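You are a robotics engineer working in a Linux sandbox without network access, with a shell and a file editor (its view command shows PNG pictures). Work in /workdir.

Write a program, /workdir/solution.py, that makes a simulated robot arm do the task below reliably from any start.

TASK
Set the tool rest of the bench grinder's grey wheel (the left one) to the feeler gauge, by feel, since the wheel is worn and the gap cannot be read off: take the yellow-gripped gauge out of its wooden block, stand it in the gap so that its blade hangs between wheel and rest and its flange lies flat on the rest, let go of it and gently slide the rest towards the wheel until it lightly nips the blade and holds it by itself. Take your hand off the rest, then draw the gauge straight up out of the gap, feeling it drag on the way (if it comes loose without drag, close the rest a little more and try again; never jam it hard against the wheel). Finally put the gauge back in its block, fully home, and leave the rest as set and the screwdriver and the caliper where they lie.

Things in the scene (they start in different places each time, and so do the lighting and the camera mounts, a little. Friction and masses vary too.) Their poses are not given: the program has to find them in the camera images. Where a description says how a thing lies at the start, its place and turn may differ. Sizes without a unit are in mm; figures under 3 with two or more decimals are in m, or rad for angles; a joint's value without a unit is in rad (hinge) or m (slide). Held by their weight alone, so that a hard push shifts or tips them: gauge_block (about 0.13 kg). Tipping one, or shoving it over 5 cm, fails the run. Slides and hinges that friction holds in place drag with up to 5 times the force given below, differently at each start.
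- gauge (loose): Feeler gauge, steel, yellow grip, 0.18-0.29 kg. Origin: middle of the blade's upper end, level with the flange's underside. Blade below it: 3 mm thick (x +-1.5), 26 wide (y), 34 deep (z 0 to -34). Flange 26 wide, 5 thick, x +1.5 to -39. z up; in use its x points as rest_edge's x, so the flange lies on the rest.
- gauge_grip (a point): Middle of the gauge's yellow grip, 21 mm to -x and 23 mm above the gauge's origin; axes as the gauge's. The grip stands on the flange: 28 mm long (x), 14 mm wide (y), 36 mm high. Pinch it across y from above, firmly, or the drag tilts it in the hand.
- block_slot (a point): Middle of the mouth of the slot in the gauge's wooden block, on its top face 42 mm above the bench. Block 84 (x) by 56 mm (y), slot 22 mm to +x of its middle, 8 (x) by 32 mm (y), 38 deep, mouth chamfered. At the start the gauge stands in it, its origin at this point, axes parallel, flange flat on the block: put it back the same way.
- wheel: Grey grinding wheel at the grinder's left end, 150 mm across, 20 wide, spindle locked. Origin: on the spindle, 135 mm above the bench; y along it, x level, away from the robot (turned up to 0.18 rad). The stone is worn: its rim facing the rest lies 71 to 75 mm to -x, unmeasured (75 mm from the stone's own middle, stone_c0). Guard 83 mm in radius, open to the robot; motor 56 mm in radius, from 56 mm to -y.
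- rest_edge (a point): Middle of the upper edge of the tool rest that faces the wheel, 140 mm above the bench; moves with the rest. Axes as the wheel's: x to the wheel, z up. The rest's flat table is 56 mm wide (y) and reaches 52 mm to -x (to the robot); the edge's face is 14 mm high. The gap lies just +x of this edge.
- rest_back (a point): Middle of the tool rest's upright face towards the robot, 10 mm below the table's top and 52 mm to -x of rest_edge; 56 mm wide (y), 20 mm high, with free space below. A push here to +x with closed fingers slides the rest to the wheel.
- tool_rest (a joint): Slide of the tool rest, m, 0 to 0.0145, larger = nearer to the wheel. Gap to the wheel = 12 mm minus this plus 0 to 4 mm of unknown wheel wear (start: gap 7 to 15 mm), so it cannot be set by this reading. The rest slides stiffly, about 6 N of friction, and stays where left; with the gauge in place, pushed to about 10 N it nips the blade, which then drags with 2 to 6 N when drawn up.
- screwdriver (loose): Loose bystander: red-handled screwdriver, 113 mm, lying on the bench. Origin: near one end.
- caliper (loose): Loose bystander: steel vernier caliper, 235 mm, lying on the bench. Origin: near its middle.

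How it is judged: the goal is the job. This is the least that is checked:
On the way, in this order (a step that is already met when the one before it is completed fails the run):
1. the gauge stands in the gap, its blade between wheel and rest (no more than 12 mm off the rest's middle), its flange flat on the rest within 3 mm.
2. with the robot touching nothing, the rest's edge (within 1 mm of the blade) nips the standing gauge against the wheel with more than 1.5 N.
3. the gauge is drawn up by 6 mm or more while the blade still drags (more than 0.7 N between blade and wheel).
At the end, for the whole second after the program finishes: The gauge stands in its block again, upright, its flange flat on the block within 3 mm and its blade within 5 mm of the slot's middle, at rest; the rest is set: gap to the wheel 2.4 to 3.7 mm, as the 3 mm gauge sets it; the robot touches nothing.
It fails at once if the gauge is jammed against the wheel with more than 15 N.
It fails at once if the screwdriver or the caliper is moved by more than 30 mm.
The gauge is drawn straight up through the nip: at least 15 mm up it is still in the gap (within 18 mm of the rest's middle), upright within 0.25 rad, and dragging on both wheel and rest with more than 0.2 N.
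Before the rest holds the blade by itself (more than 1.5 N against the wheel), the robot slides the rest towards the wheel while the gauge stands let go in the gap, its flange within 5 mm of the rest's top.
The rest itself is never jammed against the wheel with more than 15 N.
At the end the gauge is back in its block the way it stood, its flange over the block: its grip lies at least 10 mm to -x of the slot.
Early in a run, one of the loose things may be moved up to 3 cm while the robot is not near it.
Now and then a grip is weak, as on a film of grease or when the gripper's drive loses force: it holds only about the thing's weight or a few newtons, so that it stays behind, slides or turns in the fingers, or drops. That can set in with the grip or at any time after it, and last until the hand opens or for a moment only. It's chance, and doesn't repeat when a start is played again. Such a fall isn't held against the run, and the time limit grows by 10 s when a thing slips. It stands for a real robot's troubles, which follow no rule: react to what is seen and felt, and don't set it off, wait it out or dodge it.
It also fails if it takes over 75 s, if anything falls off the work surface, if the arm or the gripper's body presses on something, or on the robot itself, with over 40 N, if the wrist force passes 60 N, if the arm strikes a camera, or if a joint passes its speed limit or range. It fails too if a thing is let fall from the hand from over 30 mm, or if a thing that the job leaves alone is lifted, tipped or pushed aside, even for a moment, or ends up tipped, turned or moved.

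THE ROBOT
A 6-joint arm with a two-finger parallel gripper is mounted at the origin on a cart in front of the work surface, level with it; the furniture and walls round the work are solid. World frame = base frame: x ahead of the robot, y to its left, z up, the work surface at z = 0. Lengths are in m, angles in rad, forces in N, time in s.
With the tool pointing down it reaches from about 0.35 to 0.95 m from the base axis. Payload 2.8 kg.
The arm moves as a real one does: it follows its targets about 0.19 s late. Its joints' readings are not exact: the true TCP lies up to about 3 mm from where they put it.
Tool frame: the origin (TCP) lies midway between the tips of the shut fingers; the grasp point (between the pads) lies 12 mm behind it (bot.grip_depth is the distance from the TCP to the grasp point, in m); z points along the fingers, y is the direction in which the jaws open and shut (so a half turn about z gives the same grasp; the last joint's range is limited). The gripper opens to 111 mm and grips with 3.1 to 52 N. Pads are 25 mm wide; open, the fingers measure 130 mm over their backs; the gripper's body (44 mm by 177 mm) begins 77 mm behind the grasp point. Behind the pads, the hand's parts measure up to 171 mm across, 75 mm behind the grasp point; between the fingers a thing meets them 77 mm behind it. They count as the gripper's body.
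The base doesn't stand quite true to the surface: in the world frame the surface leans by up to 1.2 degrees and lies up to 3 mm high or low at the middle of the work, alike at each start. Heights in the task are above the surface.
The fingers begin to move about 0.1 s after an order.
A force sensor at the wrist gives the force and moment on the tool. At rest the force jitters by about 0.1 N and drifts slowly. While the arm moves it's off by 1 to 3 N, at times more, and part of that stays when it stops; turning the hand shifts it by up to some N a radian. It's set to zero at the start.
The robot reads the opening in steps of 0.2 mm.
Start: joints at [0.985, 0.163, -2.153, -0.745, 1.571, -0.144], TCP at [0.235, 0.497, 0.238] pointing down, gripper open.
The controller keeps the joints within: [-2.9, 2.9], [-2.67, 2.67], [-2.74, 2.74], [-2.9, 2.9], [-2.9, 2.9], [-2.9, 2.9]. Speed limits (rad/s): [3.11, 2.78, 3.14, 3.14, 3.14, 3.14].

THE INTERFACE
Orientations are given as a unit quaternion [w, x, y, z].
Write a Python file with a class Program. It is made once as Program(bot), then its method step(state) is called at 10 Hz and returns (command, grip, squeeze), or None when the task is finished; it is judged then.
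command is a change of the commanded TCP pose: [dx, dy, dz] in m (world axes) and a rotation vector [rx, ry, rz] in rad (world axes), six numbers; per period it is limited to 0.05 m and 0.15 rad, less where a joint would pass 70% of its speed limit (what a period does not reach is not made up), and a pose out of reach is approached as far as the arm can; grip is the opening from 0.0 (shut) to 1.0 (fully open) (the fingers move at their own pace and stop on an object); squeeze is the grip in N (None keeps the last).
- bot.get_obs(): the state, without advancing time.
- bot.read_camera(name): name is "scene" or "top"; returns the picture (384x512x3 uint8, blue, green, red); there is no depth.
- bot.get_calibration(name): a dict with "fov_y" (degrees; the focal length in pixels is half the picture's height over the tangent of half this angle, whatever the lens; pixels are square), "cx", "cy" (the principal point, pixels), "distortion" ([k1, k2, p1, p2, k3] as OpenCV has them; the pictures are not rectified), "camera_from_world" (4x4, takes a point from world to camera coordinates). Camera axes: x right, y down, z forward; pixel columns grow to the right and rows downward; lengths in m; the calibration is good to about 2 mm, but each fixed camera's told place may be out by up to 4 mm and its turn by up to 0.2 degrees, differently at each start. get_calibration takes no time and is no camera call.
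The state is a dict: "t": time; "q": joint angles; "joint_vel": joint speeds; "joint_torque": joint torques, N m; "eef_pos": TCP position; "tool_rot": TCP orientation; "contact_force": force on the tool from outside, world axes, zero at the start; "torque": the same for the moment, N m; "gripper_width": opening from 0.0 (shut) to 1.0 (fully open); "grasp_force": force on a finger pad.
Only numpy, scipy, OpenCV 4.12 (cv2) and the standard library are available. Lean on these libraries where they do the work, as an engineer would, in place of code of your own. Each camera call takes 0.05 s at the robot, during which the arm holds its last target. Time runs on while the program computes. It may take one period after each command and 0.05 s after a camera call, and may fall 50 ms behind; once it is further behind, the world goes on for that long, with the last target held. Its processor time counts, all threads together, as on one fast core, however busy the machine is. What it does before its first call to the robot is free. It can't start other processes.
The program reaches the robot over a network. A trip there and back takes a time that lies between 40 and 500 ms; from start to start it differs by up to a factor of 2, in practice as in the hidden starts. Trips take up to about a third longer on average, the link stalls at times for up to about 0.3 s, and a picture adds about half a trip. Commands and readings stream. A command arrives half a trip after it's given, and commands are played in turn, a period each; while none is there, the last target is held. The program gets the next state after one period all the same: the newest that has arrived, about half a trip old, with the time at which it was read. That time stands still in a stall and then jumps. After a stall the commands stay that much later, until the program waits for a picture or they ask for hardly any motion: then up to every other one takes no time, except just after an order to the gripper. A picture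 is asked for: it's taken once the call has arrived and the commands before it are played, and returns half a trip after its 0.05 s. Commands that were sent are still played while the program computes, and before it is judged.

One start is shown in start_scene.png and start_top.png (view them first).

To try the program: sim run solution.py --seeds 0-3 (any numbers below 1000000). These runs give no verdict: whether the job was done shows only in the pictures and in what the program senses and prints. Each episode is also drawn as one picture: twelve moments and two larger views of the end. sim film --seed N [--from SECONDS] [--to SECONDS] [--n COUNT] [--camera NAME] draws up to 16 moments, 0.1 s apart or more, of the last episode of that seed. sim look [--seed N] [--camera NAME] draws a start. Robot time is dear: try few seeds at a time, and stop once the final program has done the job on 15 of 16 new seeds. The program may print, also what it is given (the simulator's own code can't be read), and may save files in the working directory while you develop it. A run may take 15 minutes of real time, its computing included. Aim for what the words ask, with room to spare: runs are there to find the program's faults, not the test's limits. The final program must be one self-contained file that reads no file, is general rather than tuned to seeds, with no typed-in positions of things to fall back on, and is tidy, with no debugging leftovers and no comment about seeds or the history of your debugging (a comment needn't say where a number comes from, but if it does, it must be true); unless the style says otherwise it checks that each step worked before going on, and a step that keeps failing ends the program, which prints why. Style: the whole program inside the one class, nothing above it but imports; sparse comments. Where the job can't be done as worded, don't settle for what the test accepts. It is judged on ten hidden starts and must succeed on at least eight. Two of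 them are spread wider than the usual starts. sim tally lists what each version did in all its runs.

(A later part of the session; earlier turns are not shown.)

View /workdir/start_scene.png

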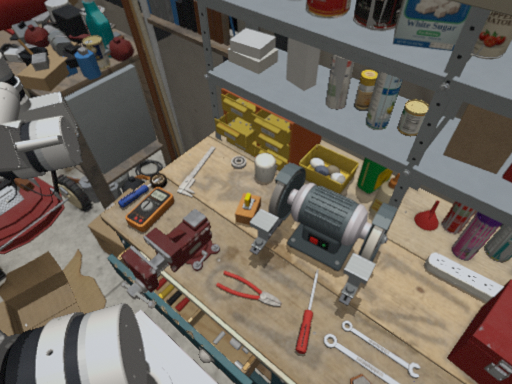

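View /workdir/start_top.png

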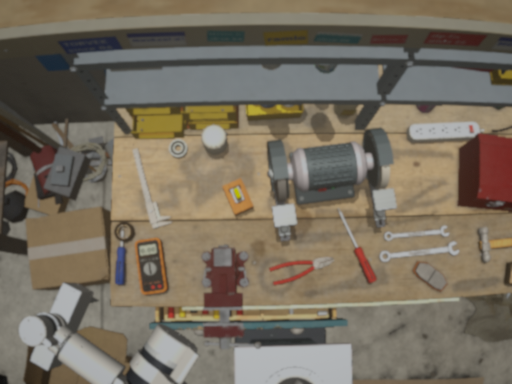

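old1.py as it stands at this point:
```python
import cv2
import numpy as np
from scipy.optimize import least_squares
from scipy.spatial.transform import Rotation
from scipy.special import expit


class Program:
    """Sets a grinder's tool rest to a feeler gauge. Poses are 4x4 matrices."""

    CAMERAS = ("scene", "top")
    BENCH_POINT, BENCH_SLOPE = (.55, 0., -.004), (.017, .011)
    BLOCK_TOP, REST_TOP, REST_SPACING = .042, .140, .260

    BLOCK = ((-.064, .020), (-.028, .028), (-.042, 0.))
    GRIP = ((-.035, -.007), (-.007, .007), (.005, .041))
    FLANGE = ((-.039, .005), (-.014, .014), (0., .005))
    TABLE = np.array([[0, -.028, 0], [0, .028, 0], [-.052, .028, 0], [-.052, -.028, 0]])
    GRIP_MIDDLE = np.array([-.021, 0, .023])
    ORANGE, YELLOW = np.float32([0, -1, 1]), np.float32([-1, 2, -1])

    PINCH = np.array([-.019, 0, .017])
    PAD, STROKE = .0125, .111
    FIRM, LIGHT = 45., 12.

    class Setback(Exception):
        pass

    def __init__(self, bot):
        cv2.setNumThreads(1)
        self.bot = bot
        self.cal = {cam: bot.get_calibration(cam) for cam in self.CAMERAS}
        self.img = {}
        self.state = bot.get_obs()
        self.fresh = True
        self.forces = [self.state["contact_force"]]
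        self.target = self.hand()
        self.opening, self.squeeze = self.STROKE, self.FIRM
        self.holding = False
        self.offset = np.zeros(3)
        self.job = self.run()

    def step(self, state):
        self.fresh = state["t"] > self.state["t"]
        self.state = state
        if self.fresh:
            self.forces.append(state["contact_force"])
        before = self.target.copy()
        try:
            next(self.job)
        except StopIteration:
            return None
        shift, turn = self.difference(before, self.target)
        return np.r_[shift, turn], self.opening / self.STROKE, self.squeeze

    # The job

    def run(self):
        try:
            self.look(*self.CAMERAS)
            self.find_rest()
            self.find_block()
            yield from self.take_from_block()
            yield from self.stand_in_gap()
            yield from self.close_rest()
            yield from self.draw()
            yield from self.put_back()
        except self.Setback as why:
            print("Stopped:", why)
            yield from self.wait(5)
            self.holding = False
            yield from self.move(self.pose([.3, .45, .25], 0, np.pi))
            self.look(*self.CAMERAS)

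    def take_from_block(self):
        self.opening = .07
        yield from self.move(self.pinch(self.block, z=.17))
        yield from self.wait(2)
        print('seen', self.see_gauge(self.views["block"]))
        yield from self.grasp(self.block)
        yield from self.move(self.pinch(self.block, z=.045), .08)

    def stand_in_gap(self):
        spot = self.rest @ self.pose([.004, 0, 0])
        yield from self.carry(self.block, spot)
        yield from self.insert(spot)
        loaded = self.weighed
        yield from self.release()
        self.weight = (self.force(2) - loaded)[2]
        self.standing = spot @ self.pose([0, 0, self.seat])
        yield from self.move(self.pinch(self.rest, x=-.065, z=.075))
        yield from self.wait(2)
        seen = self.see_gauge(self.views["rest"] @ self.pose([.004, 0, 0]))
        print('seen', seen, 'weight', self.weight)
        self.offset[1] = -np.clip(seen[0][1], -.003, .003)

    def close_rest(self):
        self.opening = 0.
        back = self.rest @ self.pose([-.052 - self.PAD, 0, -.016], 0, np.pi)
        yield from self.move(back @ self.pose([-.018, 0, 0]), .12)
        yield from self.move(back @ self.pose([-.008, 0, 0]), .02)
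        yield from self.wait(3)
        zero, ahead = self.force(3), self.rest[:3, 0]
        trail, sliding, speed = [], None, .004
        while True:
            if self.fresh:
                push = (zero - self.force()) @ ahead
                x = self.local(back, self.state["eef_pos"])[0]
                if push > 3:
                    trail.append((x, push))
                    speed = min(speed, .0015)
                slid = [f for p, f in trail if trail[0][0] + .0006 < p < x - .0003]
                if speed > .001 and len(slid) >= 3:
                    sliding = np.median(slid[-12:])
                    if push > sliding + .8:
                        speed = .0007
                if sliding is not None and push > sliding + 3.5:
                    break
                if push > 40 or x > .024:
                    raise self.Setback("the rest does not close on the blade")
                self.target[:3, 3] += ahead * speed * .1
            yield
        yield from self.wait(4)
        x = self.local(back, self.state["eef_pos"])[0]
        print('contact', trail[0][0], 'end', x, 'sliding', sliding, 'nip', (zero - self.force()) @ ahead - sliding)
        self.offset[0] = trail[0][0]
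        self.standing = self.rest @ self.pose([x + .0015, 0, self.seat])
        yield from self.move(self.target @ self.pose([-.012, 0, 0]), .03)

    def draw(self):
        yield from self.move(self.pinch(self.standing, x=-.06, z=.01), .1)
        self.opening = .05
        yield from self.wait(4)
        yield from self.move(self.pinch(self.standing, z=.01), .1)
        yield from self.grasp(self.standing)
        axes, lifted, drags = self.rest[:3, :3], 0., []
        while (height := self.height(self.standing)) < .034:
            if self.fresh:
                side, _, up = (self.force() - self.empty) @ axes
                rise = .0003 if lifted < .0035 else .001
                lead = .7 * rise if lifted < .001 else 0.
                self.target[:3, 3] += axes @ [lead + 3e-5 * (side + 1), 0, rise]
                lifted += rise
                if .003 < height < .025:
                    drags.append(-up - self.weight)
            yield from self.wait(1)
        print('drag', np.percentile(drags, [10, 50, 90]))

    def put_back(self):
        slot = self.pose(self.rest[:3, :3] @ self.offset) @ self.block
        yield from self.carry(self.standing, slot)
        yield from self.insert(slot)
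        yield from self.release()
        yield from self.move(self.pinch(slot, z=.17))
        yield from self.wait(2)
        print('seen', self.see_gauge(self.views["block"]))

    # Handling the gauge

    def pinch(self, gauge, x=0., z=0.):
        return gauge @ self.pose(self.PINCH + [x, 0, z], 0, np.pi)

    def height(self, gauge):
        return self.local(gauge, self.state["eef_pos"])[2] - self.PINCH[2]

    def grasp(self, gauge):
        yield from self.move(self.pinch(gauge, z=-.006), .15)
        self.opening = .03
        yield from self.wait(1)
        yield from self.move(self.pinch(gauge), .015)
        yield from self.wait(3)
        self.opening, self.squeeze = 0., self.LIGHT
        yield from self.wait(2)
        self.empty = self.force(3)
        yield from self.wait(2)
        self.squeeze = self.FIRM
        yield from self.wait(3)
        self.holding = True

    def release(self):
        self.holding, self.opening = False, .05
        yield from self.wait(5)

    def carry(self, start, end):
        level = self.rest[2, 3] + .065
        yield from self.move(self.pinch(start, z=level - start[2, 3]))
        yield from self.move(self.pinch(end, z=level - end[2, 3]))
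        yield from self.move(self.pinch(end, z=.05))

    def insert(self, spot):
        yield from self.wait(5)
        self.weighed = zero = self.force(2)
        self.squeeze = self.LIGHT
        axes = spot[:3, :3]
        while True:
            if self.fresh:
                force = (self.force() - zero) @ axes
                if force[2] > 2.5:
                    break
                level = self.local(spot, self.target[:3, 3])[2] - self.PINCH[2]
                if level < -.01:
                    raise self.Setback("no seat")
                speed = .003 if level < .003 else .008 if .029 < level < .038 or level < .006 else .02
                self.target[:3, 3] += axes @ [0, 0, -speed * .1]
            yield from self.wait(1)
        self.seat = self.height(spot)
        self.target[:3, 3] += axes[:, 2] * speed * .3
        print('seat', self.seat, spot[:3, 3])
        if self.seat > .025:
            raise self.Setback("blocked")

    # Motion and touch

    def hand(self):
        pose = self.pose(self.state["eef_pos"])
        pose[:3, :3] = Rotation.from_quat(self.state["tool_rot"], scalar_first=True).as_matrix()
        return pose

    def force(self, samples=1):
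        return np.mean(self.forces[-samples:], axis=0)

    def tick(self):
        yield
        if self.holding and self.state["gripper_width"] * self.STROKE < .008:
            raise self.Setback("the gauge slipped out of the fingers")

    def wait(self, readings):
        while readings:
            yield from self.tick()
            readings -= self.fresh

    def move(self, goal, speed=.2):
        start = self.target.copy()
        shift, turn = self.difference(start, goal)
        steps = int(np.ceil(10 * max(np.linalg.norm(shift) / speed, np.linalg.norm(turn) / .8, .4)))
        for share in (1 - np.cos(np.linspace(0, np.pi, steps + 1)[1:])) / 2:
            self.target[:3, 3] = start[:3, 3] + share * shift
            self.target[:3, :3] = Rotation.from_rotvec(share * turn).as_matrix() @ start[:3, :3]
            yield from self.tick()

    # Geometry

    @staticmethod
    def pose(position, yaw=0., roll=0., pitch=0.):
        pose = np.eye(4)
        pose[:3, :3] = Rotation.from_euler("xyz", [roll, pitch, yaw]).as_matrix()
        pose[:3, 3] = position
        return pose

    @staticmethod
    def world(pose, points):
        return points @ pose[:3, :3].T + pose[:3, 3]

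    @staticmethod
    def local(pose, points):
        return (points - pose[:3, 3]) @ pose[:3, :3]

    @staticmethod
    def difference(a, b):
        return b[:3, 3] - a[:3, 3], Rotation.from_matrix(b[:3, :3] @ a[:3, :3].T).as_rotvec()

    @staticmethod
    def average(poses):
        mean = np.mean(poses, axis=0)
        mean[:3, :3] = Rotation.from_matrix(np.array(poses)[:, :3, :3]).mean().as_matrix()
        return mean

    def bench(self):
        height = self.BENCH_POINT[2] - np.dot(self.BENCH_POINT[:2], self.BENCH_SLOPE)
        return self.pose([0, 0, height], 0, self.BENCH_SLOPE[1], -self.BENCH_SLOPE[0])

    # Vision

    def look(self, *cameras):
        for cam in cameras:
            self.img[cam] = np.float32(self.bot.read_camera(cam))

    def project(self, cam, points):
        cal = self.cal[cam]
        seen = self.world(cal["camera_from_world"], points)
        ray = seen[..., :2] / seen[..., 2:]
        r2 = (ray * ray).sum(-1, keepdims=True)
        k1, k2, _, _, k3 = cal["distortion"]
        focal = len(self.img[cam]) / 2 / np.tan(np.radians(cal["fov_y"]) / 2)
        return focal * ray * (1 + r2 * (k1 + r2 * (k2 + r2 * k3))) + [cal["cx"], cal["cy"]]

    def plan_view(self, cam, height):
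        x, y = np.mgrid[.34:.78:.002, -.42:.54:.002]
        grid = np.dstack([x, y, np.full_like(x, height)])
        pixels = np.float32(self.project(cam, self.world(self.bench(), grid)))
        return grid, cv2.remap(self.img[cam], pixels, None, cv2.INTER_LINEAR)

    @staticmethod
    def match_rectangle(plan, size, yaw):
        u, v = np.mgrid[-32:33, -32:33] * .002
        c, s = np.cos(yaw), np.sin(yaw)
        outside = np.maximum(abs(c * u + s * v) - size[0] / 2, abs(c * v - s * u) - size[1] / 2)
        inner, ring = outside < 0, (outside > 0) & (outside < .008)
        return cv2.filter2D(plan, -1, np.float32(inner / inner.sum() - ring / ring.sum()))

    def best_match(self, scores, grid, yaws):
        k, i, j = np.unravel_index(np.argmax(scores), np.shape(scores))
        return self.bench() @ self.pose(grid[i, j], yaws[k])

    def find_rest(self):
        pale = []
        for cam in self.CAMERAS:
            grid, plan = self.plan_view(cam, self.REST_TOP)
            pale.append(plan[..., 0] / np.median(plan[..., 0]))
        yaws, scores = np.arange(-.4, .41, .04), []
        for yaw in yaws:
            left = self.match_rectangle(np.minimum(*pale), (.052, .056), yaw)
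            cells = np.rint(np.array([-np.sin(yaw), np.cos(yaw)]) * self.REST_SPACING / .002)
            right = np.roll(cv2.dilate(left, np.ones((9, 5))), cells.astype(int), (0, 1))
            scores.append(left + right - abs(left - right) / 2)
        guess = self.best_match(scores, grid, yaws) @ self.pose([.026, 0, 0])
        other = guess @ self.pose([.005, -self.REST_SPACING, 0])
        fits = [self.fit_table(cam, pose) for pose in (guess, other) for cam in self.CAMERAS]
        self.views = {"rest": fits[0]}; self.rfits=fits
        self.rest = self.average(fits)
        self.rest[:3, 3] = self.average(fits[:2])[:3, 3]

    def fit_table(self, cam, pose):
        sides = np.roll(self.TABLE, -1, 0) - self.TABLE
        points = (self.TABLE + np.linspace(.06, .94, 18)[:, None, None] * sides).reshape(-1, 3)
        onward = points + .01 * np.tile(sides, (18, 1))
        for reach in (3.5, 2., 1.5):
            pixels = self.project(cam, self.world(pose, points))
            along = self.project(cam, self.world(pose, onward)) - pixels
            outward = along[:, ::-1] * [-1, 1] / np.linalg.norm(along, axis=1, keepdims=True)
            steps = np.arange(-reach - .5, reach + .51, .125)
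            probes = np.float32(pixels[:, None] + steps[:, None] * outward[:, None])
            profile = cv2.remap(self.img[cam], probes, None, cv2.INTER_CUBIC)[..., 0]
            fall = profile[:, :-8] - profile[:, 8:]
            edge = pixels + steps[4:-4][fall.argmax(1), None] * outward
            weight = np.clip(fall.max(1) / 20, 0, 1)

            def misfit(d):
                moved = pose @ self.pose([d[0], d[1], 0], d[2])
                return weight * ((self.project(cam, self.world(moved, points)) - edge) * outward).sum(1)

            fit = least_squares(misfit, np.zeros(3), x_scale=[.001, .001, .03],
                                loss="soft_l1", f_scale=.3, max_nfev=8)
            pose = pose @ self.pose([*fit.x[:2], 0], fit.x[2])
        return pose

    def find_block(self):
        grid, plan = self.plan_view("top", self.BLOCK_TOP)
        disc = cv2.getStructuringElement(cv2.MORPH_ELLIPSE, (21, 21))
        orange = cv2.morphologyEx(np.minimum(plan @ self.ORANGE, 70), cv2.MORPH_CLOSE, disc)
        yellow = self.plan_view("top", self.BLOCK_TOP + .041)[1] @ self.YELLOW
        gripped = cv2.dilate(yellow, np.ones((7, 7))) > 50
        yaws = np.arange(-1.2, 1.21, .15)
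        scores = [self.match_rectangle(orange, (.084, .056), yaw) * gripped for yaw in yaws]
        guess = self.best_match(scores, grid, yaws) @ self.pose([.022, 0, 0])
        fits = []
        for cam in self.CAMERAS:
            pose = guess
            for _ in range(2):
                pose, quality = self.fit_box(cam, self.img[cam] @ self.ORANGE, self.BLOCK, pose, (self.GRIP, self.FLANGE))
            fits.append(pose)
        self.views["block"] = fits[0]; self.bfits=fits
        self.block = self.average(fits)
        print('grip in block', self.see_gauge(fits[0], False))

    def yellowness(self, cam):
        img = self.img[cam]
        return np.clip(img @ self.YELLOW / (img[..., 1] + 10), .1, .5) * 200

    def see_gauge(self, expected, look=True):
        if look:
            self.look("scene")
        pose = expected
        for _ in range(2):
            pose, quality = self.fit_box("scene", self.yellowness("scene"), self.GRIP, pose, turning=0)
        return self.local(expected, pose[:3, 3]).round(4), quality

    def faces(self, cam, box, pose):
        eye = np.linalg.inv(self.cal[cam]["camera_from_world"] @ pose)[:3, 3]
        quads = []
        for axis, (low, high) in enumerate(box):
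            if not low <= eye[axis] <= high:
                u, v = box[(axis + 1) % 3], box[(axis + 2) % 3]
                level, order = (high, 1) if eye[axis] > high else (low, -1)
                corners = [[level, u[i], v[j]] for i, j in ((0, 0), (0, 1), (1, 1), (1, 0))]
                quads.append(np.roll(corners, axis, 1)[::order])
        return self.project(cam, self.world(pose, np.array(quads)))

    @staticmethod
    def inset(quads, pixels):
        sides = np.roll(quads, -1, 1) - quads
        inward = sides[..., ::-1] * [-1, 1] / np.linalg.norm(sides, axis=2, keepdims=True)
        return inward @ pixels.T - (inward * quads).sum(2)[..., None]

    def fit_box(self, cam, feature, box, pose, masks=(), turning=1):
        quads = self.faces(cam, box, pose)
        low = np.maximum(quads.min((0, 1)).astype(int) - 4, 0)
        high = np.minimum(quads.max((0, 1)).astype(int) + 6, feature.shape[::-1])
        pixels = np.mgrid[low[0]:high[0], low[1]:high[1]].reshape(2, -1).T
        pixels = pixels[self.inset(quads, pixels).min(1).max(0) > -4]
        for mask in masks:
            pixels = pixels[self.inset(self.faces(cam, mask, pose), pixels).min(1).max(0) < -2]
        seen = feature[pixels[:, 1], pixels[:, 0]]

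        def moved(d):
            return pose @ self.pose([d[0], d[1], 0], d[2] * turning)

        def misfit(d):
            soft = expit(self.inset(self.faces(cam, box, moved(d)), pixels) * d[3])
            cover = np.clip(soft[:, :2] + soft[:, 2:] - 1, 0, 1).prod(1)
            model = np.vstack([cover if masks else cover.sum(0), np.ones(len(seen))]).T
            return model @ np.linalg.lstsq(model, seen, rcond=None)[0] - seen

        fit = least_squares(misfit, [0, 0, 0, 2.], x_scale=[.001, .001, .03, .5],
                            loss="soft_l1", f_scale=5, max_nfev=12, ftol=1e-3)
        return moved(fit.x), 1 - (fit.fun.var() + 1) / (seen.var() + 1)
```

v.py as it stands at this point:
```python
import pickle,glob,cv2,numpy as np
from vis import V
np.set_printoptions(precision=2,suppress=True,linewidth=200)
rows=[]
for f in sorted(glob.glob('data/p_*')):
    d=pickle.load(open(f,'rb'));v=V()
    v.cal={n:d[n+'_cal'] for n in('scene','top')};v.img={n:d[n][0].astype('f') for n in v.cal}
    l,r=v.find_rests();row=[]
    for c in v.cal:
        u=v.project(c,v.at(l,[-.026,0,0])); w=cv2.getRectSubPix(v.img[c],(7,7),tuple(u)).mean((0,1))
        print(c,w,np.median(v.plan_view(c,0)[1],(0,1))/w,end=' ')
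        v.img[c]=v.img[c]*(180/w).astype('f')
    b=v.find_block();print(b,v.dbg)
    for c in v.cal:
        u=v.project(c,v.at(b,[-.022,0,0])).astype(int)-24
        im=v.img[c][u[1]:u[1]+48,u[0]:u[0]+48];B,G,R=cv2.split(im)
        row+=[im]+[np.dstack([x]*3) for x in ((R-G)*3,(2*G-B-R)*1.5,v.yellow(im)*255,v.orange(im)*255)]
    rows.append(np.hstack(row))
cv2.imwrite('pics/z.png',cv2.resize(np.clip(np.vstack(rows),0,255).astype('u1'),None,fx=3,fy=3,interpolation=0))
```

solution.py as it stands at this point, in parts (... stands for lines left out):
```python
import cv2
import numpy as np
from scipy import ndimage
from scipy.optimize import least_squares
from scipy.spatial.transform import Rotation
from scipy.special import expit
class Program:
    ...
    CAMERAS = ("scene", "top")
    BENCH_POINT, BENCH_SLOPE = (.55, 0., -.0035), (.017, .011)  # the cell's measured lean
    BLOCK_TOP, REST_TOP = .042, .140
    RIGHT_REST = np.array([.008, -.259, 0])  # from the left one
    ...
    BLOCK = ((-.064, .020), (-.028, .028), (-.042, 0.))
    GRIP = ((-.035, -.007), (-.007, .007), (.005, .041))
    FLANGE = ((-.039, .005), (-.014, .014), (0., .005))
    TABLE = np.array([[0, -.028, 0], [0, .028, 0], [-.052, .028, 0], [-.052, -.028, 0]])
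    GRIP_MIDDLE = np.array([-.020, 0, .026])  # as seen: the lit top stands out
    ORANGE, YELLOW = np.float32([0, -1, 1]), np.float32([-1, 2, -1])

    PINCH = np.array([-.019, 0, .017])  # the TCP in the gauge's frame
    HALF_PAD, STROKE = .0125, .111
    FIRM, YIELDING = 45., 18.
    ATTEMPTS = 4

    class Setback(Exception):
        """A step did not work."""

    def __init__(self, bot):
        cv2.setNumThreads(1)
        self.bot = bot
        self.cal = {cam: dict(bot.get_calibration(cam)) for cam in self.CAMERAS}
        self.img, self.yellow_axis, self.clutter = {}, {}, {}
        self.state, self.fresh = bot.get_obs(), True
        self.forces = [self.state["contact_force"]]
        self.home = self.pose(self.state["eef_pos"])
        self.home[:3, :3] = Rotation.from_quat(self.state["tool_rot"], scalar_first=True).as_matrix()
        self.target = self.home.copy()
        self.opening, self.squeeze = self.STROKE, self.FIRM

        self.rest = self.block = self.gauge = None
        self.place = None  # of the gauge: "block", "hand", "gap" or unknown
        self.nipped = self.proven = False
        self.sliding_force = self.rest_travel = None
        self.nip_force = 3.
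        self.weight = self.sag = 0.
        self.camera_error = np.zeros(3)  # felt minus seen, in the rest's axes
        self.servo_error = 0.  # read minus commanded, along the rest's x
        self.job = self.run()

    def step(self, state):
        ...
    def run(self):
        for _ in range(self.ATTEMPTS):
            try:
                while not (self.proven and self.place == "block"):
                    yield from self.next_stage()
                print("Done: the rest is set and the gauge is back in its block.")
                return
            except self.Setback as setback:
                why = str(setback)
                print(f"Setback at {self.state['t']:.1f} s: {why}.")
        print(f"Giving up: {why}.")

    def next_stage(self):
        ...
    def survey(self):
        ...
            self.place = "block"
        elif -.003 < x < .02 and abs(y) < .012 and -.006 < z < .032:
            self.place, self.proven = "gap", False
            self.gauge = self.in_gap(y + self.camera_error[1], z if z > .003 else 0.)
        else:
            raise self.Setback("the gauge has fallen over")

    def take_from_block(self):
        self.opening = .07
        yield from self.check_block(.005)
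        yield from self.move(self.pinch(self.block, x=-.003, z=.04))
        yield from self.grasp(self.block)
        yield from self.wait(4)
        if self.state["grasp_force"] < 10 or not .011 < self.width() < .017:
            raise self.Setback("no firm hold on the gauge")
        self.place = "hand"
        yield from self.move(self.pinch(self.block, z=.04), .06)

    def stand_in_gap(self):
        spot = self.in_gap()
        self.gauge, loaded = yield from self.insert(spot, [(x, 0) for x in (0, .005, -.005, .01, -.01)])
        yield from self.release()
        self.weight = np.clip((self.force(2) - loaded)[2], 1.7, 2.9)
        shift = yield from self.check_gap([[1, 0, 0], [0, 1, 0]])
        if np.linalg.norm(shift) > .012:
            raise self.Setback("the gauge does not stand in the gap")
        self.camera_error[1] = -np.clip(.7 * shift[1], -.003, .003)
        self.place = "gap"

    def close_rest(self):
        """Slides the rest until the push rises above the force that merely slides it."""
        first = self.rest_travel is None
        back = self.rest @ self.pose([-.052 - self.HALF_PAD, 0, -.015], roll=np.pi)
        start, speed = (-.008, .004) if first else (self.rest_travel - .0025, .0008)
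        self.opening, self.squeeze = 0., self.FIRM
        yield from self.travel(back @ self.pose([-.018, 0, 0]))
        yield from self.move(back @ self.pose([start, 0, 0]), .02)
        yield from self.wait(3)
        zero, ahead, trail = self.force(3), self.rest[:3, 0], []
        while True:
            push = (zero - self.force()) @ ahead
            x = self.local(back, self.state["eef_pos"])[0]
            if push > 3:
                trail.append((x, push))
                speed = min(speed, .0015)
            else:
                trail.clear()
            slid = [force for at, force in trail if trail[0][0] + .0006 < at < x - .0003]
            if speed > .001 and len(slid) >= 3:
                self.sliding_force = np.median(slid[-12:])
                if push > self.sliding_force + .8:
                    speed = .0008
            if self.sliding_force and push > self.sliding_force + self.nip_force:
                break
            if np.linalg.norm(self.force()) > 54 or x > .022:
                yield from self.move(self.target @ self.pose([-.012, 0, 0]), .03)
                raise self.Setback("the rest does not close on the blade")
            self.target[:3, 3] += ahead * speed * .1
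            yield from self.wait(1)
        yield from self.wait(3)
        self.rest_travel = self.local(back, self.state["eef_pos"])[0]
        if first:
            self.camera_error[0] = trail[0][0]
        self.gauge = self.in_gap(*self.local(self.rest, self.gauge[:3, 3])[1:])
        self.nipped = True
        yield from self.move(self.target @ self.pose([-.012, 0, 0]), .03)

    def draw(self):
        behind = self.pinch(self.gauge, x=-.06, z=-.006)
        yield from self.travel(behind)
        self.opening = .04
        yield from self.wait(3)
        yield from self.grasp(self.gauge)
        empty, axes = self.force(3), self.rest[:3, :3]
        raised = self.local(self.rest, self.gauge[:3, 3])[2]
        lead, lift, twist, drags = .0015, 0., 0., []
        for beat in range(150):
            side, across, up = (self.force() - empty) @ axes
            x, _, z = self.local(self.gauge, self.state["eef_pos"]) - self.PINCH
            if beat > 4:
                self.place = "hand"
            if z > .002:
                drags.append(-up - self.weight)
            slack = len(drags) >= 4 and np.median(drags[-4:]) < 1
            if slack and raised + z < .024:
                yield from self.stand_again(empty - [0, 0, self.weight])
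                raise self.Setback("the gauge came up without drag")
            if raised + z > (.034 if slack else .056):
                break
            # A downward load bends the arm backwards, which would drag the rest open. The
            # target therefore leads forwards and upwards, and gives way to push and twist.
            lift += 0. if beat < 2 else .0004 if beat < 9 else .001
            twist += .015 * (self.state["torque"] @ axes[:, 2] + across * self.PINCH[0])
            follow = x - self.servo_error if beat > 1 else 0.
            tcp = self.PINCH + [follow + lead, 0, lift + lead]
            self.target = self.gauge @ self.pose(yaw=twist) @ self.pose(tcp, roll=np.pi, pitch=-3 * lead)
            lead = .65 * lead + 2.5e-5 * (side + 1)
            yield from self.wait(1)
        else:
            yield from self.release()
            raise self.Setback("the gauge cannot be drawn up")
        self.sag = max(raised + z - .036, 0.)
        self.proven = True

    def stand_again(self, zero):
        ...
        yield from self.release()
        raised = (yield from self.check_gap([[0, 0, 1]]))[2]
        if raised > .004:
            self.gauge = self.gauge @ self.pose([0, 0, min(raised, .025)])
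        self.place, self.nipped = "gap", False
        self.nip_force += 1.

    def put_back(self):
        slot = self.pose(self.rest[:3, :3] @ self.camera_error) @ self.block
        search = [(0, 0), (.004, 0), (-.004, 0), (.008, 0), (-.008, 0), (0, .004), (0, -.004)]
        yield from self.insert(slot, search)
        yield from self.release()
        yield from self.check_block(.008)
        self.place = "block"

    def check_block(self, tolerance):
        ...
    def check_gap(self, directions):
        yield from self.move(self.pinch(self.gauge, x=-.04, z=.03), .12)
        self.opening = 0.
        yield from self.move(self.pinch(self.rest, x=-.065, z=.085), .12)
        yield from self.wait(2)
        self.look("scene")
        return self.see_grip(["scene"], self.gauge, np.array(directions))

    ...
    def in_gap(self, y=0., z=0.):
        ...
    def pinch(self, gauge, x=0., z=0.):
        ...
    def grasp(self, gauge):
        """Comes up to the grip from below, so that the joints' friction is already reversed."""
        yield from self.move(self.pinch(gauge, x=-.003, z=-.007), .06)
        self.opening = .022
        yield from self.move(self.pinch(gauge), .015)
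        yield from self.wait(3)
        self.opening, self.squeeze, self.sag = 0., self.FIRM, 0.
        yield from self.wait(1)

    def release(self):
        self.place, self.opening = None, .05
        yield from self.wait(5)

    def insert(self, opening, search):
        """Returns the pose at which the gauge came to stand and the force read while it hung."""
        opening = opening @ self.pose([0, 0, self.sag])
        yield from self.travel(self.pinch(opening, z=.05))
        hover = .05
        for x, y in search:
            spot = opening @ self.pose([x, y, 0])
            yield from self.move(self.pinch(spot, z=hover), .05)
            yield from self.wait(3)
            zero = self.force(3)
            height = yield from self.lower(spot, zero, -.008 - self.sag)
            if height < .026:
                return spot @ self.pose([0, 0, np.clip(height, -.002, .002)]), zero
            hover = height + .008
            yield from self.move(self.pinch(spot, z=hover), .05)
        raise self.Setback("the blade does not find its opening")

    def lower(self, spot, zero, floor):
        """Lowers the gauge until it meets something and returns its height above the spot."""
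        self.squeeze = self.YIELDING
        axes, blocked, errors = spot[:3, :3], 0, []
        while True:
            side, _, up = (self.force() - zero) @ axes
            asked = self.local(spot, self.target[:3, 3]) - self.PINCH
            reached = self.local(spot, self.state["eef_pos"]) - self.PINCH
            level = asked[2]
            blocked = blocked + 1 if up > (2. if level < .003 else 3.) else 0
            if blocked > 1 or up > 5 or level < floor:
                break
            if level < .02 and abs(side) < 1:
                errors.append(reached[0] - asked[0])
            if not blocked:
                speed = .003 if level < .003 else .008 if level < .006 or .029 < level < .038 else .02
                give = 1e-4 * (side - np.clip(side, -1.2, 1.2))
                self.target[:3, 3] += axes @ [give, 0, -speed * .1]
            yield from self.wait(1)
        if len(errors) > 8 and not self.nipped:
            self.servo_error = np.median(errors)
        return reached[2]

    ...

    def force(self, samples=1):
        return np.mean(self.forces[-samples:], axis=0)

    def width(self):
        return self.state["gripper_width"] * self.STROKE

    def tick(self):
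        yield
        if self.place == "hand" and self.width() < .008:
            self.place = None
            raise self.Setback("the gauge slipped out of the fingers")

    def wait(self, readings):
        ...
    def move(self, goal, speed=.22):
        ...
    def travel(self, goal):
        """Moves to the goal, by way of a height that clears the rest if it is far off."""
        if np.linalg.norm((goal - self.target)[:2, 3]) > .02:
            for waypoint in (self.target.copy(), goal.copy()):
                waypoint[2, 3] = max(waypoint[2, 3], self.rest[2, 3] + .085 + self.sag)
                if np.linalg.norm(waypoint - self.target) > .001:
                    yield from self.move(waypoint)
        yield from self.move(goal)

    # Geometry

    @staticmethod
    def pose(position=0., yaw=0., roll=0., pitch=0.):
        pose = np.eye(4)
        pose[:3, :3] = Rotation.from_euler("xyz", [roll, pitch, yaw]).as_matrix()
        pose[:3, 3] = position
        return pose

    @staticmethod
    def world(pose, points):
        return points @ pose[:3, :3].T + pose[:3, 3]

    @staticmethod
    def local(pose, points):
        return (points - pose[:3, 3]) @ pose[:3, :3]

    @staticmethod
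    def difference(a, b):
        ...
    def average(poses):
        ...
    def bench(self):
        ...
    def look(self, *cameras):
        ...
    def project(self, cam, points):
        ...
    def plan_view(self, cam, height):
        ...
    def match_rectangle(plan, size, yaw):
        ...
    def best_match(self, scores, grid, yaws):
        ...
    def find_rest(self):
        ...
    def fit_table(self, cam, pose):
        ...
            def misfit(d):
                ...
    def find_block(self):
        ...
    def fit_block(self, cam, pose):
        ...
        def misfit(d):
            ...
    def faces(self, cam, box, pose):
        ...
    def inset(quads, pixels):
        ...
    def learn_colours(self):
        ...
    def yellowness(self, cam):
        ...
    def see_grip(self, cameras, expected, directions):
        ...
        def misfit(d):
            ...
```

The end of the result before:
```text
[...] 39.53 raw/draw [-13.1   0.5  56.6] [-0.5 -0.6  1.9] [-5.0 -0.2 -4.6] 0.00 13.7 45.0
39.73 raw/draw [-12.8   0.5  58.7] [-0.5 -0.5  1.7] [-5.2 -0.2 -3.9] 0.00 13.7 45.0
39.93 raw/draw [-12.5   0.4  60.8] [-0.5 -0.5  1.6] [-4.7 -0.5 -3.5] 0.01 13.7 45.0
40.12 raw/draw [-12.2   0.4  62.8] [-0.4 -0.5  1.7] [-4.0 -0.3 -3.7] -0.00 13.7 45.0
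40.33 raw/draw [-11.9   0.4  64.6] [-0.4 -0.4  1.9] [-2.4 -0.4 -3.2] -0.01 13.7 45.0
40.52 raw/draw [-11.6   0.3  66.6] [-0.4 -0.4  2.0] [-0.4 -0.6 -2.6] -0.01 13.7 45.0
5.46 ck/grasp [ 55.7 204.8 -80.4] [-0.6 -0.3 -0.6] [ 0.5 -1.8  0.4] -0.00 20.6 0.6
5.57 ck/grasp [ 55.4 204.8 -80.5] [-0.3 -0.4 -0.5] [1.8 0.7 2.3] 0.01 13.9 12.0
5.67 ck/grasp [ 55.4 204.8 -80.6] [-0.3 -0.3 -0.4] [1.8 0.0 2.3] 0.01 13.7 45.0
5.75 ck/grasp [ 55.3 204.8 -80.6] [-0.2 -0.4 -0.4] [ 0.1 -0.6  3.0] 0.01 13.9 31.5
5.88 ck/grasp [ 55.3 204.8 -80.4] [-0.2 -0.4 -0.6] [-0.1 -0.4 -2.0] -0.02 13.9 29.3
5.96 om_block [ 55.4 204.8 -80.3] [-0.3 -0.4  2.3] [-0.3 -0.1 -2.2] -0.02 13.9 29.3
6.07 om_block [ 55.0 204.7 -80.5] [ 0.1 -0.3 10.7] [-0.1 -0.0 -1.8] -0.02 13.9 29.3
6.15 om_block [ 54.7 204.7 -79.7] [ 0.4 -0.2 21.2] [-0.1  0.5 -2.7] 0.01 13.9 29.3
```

```bash
cd /workdir; python3 - <<'E'
s=open('solution.py').read()
def rep(a,b):
    global s
    assert s.count(a)==1,(s.count(a),a); s=s.replace(a,b)
def span(a,b,new):
    global s
    i=s.index(a);j=s.index(b,i);s=s[:i]+new+s[j:]
rep("FIRM, YIELDING = 45., 18.\n    ATTEMPTS = 4","FIRM, YIELDING, LOOSE = 45., 18., 4.\n    ATTEMPTS = 6")
rep("self.weight = self.sag = 0.","self.weight = 0.\n        self.setbacks = 0")
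rep("for _ in range(self.ATTEMPTS):","while self.setbacks < self.ATTEMPTS:")
rep("                why = str(setback)\n","                why = str(setback)\n                self.setbacks += 1\n")
span("    def take_from_block","    def stand_in_gap",'''    def take_from_block(self):
        self.opening = .07
        yield from self.check_block(.009 if self.setbacks else .005)
        yield from self.move(self.pinch(self.block, x=-.003, z=.04))
        yield from self.grasp(self.block)
        yield from self.wait(2)
        yield from self.move(self.pinch(self.block, z=.012), .02)
        if self.grip_is_weak():
            yield from self.set_down(self.block)
            self.place = "block"
            raise self.Setback("no firm hold on the gauge")
        self.place = "hand"
        yield from self.move(self.pinch(self.block, z=.04), .06)

''')
rep("""        if np.linalg.norm(shift) > .012:""","""        if np.linalg.norm(shift) > .014:""")
rep("""            if self.sliding_force and push > self.sliding_force + self.nip_force:
                break
""","""            rise = push - self.sliding_force if self.sliding_force else 0.
            if rise > self.nip_force:
                break
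            if rise > .8:
                speed = .0003 if rise > 2 else .0008
""")
rep("""                if push > self.sliding_force + .8:
                    speed = .0008
""","")
span("        lead, lift, twist, drags","    def put_back",'''        lead, lift, follow, twist, drags = .0017, 0., 0., 0., []
        for beat in range(70):
            side, across, up = (self.force() - empty) @ axes
            x, _, z = self.local(self.gauge, self.state["eef_pos"]) - self.PINCH
            if raised + z > .032:
                self.proven = True
                return
            if z > .002:
                self.place = "hand"
                drags.append(-up - self.weight)
            if raised + z < .022:
                if beat > 5 and self.grip_is_weak():
                    yield from self.stand_again("no firm hold on the gauge")
                if len(drags) >= 4 and np.median(drags[-4:]) < 1:
                    self.nipped, self.nip_force = False, min(self.nip_force + 1.5, 6)
                    yield from self.stand_again("the gauge came up without drag")
                if beat > 1:
                    follow = x - self.servo_error
            # A downward load bends the arm backwards, which would drag the rest open. The
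            # target therefore leads forwards and upwards, and gives way to push and twist.
            lift += 0. if beat < 2 else .0004 if beat < 9 else .001
            moment = self.state["torque"] @ axes[:, 2] + across * self.PINCH[0]
            twist += .01 * self.excess(moment, .025)
            tcp = self.pose(self.PINCH + [follow + lead, 0, lift + lead], roll=np.pi, pitch=-3 * lead)
            self.target = self.gauge @ self.pose(yaw=twist) @ tcp
            lead = (.9 if side > 3.5 else .65) * lead + 2.5e-5 * (side + 1)
            yield from self.wait(1)
        yield from self.stand_again("the gauge cannot be drawn up")

    def stand_again(self, why):
        yield from self.set_down(self.gauge)
        self.gauge = self.in_gap(self.local(self.rest, self.gauge[:3, 3])[1])
        raised = (yield from self.check_gap([[0, 0, 1]]))[2]
        if raised > .004:
            self.gauge = self.gauge @ self.pose([0, 0, min(raised, .025)])
        self.place = "gap"
        raise self.Setback(why)

''')
rep("slot = self.pose(self.rest[:3, :3] @ self.camera_error) @ self.block","slot = self.pose(self.rest[:3, :3] @ self.camera_error) @ self.block @ self.pose([.0013, 0, 0])")
rep("check_block(.008)","check_block(.009)")
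rep("""        return self.see_grip(["scene"], self.gauge, np.array(directions))""","""        expected = self.pose(self.rest[:3, :3] @ -self.camera_error) @ self.gauge
        return self.see_grip(["scene"], expected, np.array(directions))""")
rep("self.camera_error[1] = -np.clip(.7 * shift[1], -.003, .003)","self.camera_error[1] -= np.clip(.7 * shift[1], -.003, .003)")
rep("self.opening, self.squeeze, self.sag = 0., self.FIRM, 0.","self.opening, self.squeeze = 0., self.FIRM")
rep('''    def release(self):''','''    def grip_is_weak(self):
        return self.state["grasp_force"] < .8 * self.FIRM or self.width() < .011

    def set_down(self, gauge):
        self.place, self.squeeze = None, self.LOOSE
        if self.width() > .011:
            yield from self.move(self.pinch(gauge, z=.001), .03)
            yield from self.wait(2)
        yield from self.release()

    def release(self):''')
rep("        opening = opening @ self.pose([0, 0, self.sag])\n","")
rep("self.lower(spot, zero, -.008 - self.sag)","self.lower(spot, zero)")
rep("def lower(self, spot, zero, floor)","def lower(self, spot, zero)")
rep("level < floor","level < -.01")
rep("if level < .02 and abs(side) < 1:","if level < .032 and abs(side) < 1:")
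rep("if len(errors) > 8 and not self.nipped:","if errors and not self.nipped:")
rep("1e-4 * (side - np.clip(side, -1.2, 1.2))","1e-4 * self.excess(side, 1.2)")
rep(".029 < level < .038 else .02",".029 < level < .038 else .016")
rep(" + .085 + self.sag"," + .085")
rep('''    def tick(self):''','''    @staticmethod
    def excess(value, band):
        return value - np.clip(value, -band, band)

    def tick(self):''')
open('solution.py','w').write(s)
E
sed -i "s/; sag %.1f'/'/; s/,s.sag\*1e3//" devtail.py
cat > drop.py <<'E'
Dev=Program
class Program(Dev):
    ATTEMPTS=2
    dropped=0
    def inject(s,st,out):
        u=(abs(s.cal['top']['camera_from_world'][0,0])*1e6)%1
        if s.place=='hand' and s.dropped<5 and (s.dropped or (s.block[1,3]-s.target[1,3]-.012)/(s.block[1,3]-s.rest[1,3]-.03)>u):
            if not s.dropped:print('  DROP at',round(u,2))
            s.dropped+=1;return out[0],.0145/.111,out[2]
        return out
E
cat solution.py devtail.py drop.py > dev.py; sim run dev.py --seeds 8-15 | grep -v 'drawn\|logs\|peaks\|printed'
cat > drops.py <<'E'
import pickle,glob,cv2,numpy as np,sys
T=[]
for f in sorted(glob.glob('logs/e_*'))[-int(sys.argv[1]):]:
    d=pickle.load(open(f,'rb'));P=[p for p in d['pics'] if 'survey' in p[0]][:2]
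    t=np.hstack([cv2.resize(im,None,fx=3,fy=3,interpolation=cv2.INTER_CUBIC) for im in (P[0][3][150:270,170:320],P[1][3][135:255,150:320])])
    cv2.putText(t,f[-10:-4],(3,14),0,.5,(0,255,0));T.append(t)
cv2.imwrite('pics/z.png',np.vstack([np.hstack(T[i:i+2]) for i in range(0,len(T),2)]))
E
python3 drops.py 8
```

View /workdir/pics/z.png

```text
seed 8: ran (14.68 s, 0.39 s of it while the program computed)
      seen  [-0.3  0.3  2.7]
      seen take_from_block/check_block [-0.9  0.2  0. ]
      DROP at 0.75
    Setback at 9.2 s: the gauge slipped out of the fingers.
      seen survey [-206.8 -135.8  -54. ]
    Setback at 12.9 s: the gauge has fallen over.
    Giving up: the gauge has fallen over.
seed 9: ran (15.24 s, 0.41 s of it while the program computed)
      seen  [ 1.3  1.8 -1.3]
      seen take_from_block/check_block [-0.   1.4  0. ]
      DROP at 0.85
    Setback at 9.4 s: the gauge slipped out of the fingers.
      seen survey [-183.4 -301.6  -42.6]
    Setback at 13.5 s: the gauge has fallen over.
    Giving up: the gauge has fallen over.
seed 10: ran (14.29 s, 0.39 s of it while the program computed)
      seen  [-0.1  0.3 -0.5]
      seen take_from_block/check_block [-0.2  0.4  0. ]
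      DROP at 0.18
    Setback at 8.8 s: the gauge slipped out of the fingers.
      seen survey [-127.2  -72.6  -50.8]
    Setback at 12.5 s: the gauge has fallen over.
    Giving up: the gauge has fallen over.
seed 11: ran (14.47 s, 0.38 s of it while the program computed)
      seen  [ 1.6  0.7 -2.4]
      seen take_from_block/check_block [-0.6  0.4  0. ]
      DROP at 0.03
    Setback at 9.1 s: the gauge slipped out of the fingers.
      seen survey [-100.6   -0.4  -48.8]
    Setback at 12.6 s: the gauge has fallen over.
    Giving up: the gauge has fallen over.
seed 12: ran (17.3 s, 0.41 s of it while the program computed)
      seen  [3.5 5.1 1. ]
      seen take_from_block/check_block [1.7 5.3 0. ]
    Setback at 3.2 s: the gauge is not where its block was seen.
      seen survey [3.4 5.  0.7]
      seen take_from_block/check_block [1.5 4.9 0. ]
      DROP at 0.07
    Setback at 15.9 s: the gauge slipped out of the fingers.
    Giving up: the gauge slipped out of the fingers.
seed 13: ran (14.66 s, 0.39 s of it while the program computed)
      seen  [-0.4  0.6  1.1]
      seen take_from_block/check_block [-0.2  1.6  0. ]
      DROP at 0.89
    Setback at 9.1 s: the gauge slipped out of the fingers.
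      seen survey [-137.9 -117.7  -52.4]
    Setback at 12.8 s: the gauge has fallen over.
    Giving up: the gauge has fallen over.
seed 14: ran (14.92 s, 0.4 s of it while the program computed)
      seen  [ 0.6  0.9 -0.3]
      seen take_from_block/check_block [0.5 1.3 0. ]
      DROP at 0.62
    Setback at 9.2 s: the gauge slipped out of the fingers.
      seen survey [-257.2 -186.7  -49.7]
    Setback at 13.1 s: the gauge has fallen over.
    Giving up: the gauge has fallen over.
seed 15: ran (15.01 s, 0.38 s of it while the program computed)
      seen  [1.  0.8 0.8]
      seen take_from_block/check_block [-0.   0.8  0. ]
      DROP at 0.67
    Setback at 9.4 s: the gauge slipped out of the fingers.
      seen survey [-177.9  -40.8  -50.5]
    Setback at 13.2 s: the gauge has fallen over.
    Giving up: the gauge has fallen over.
8 run
```

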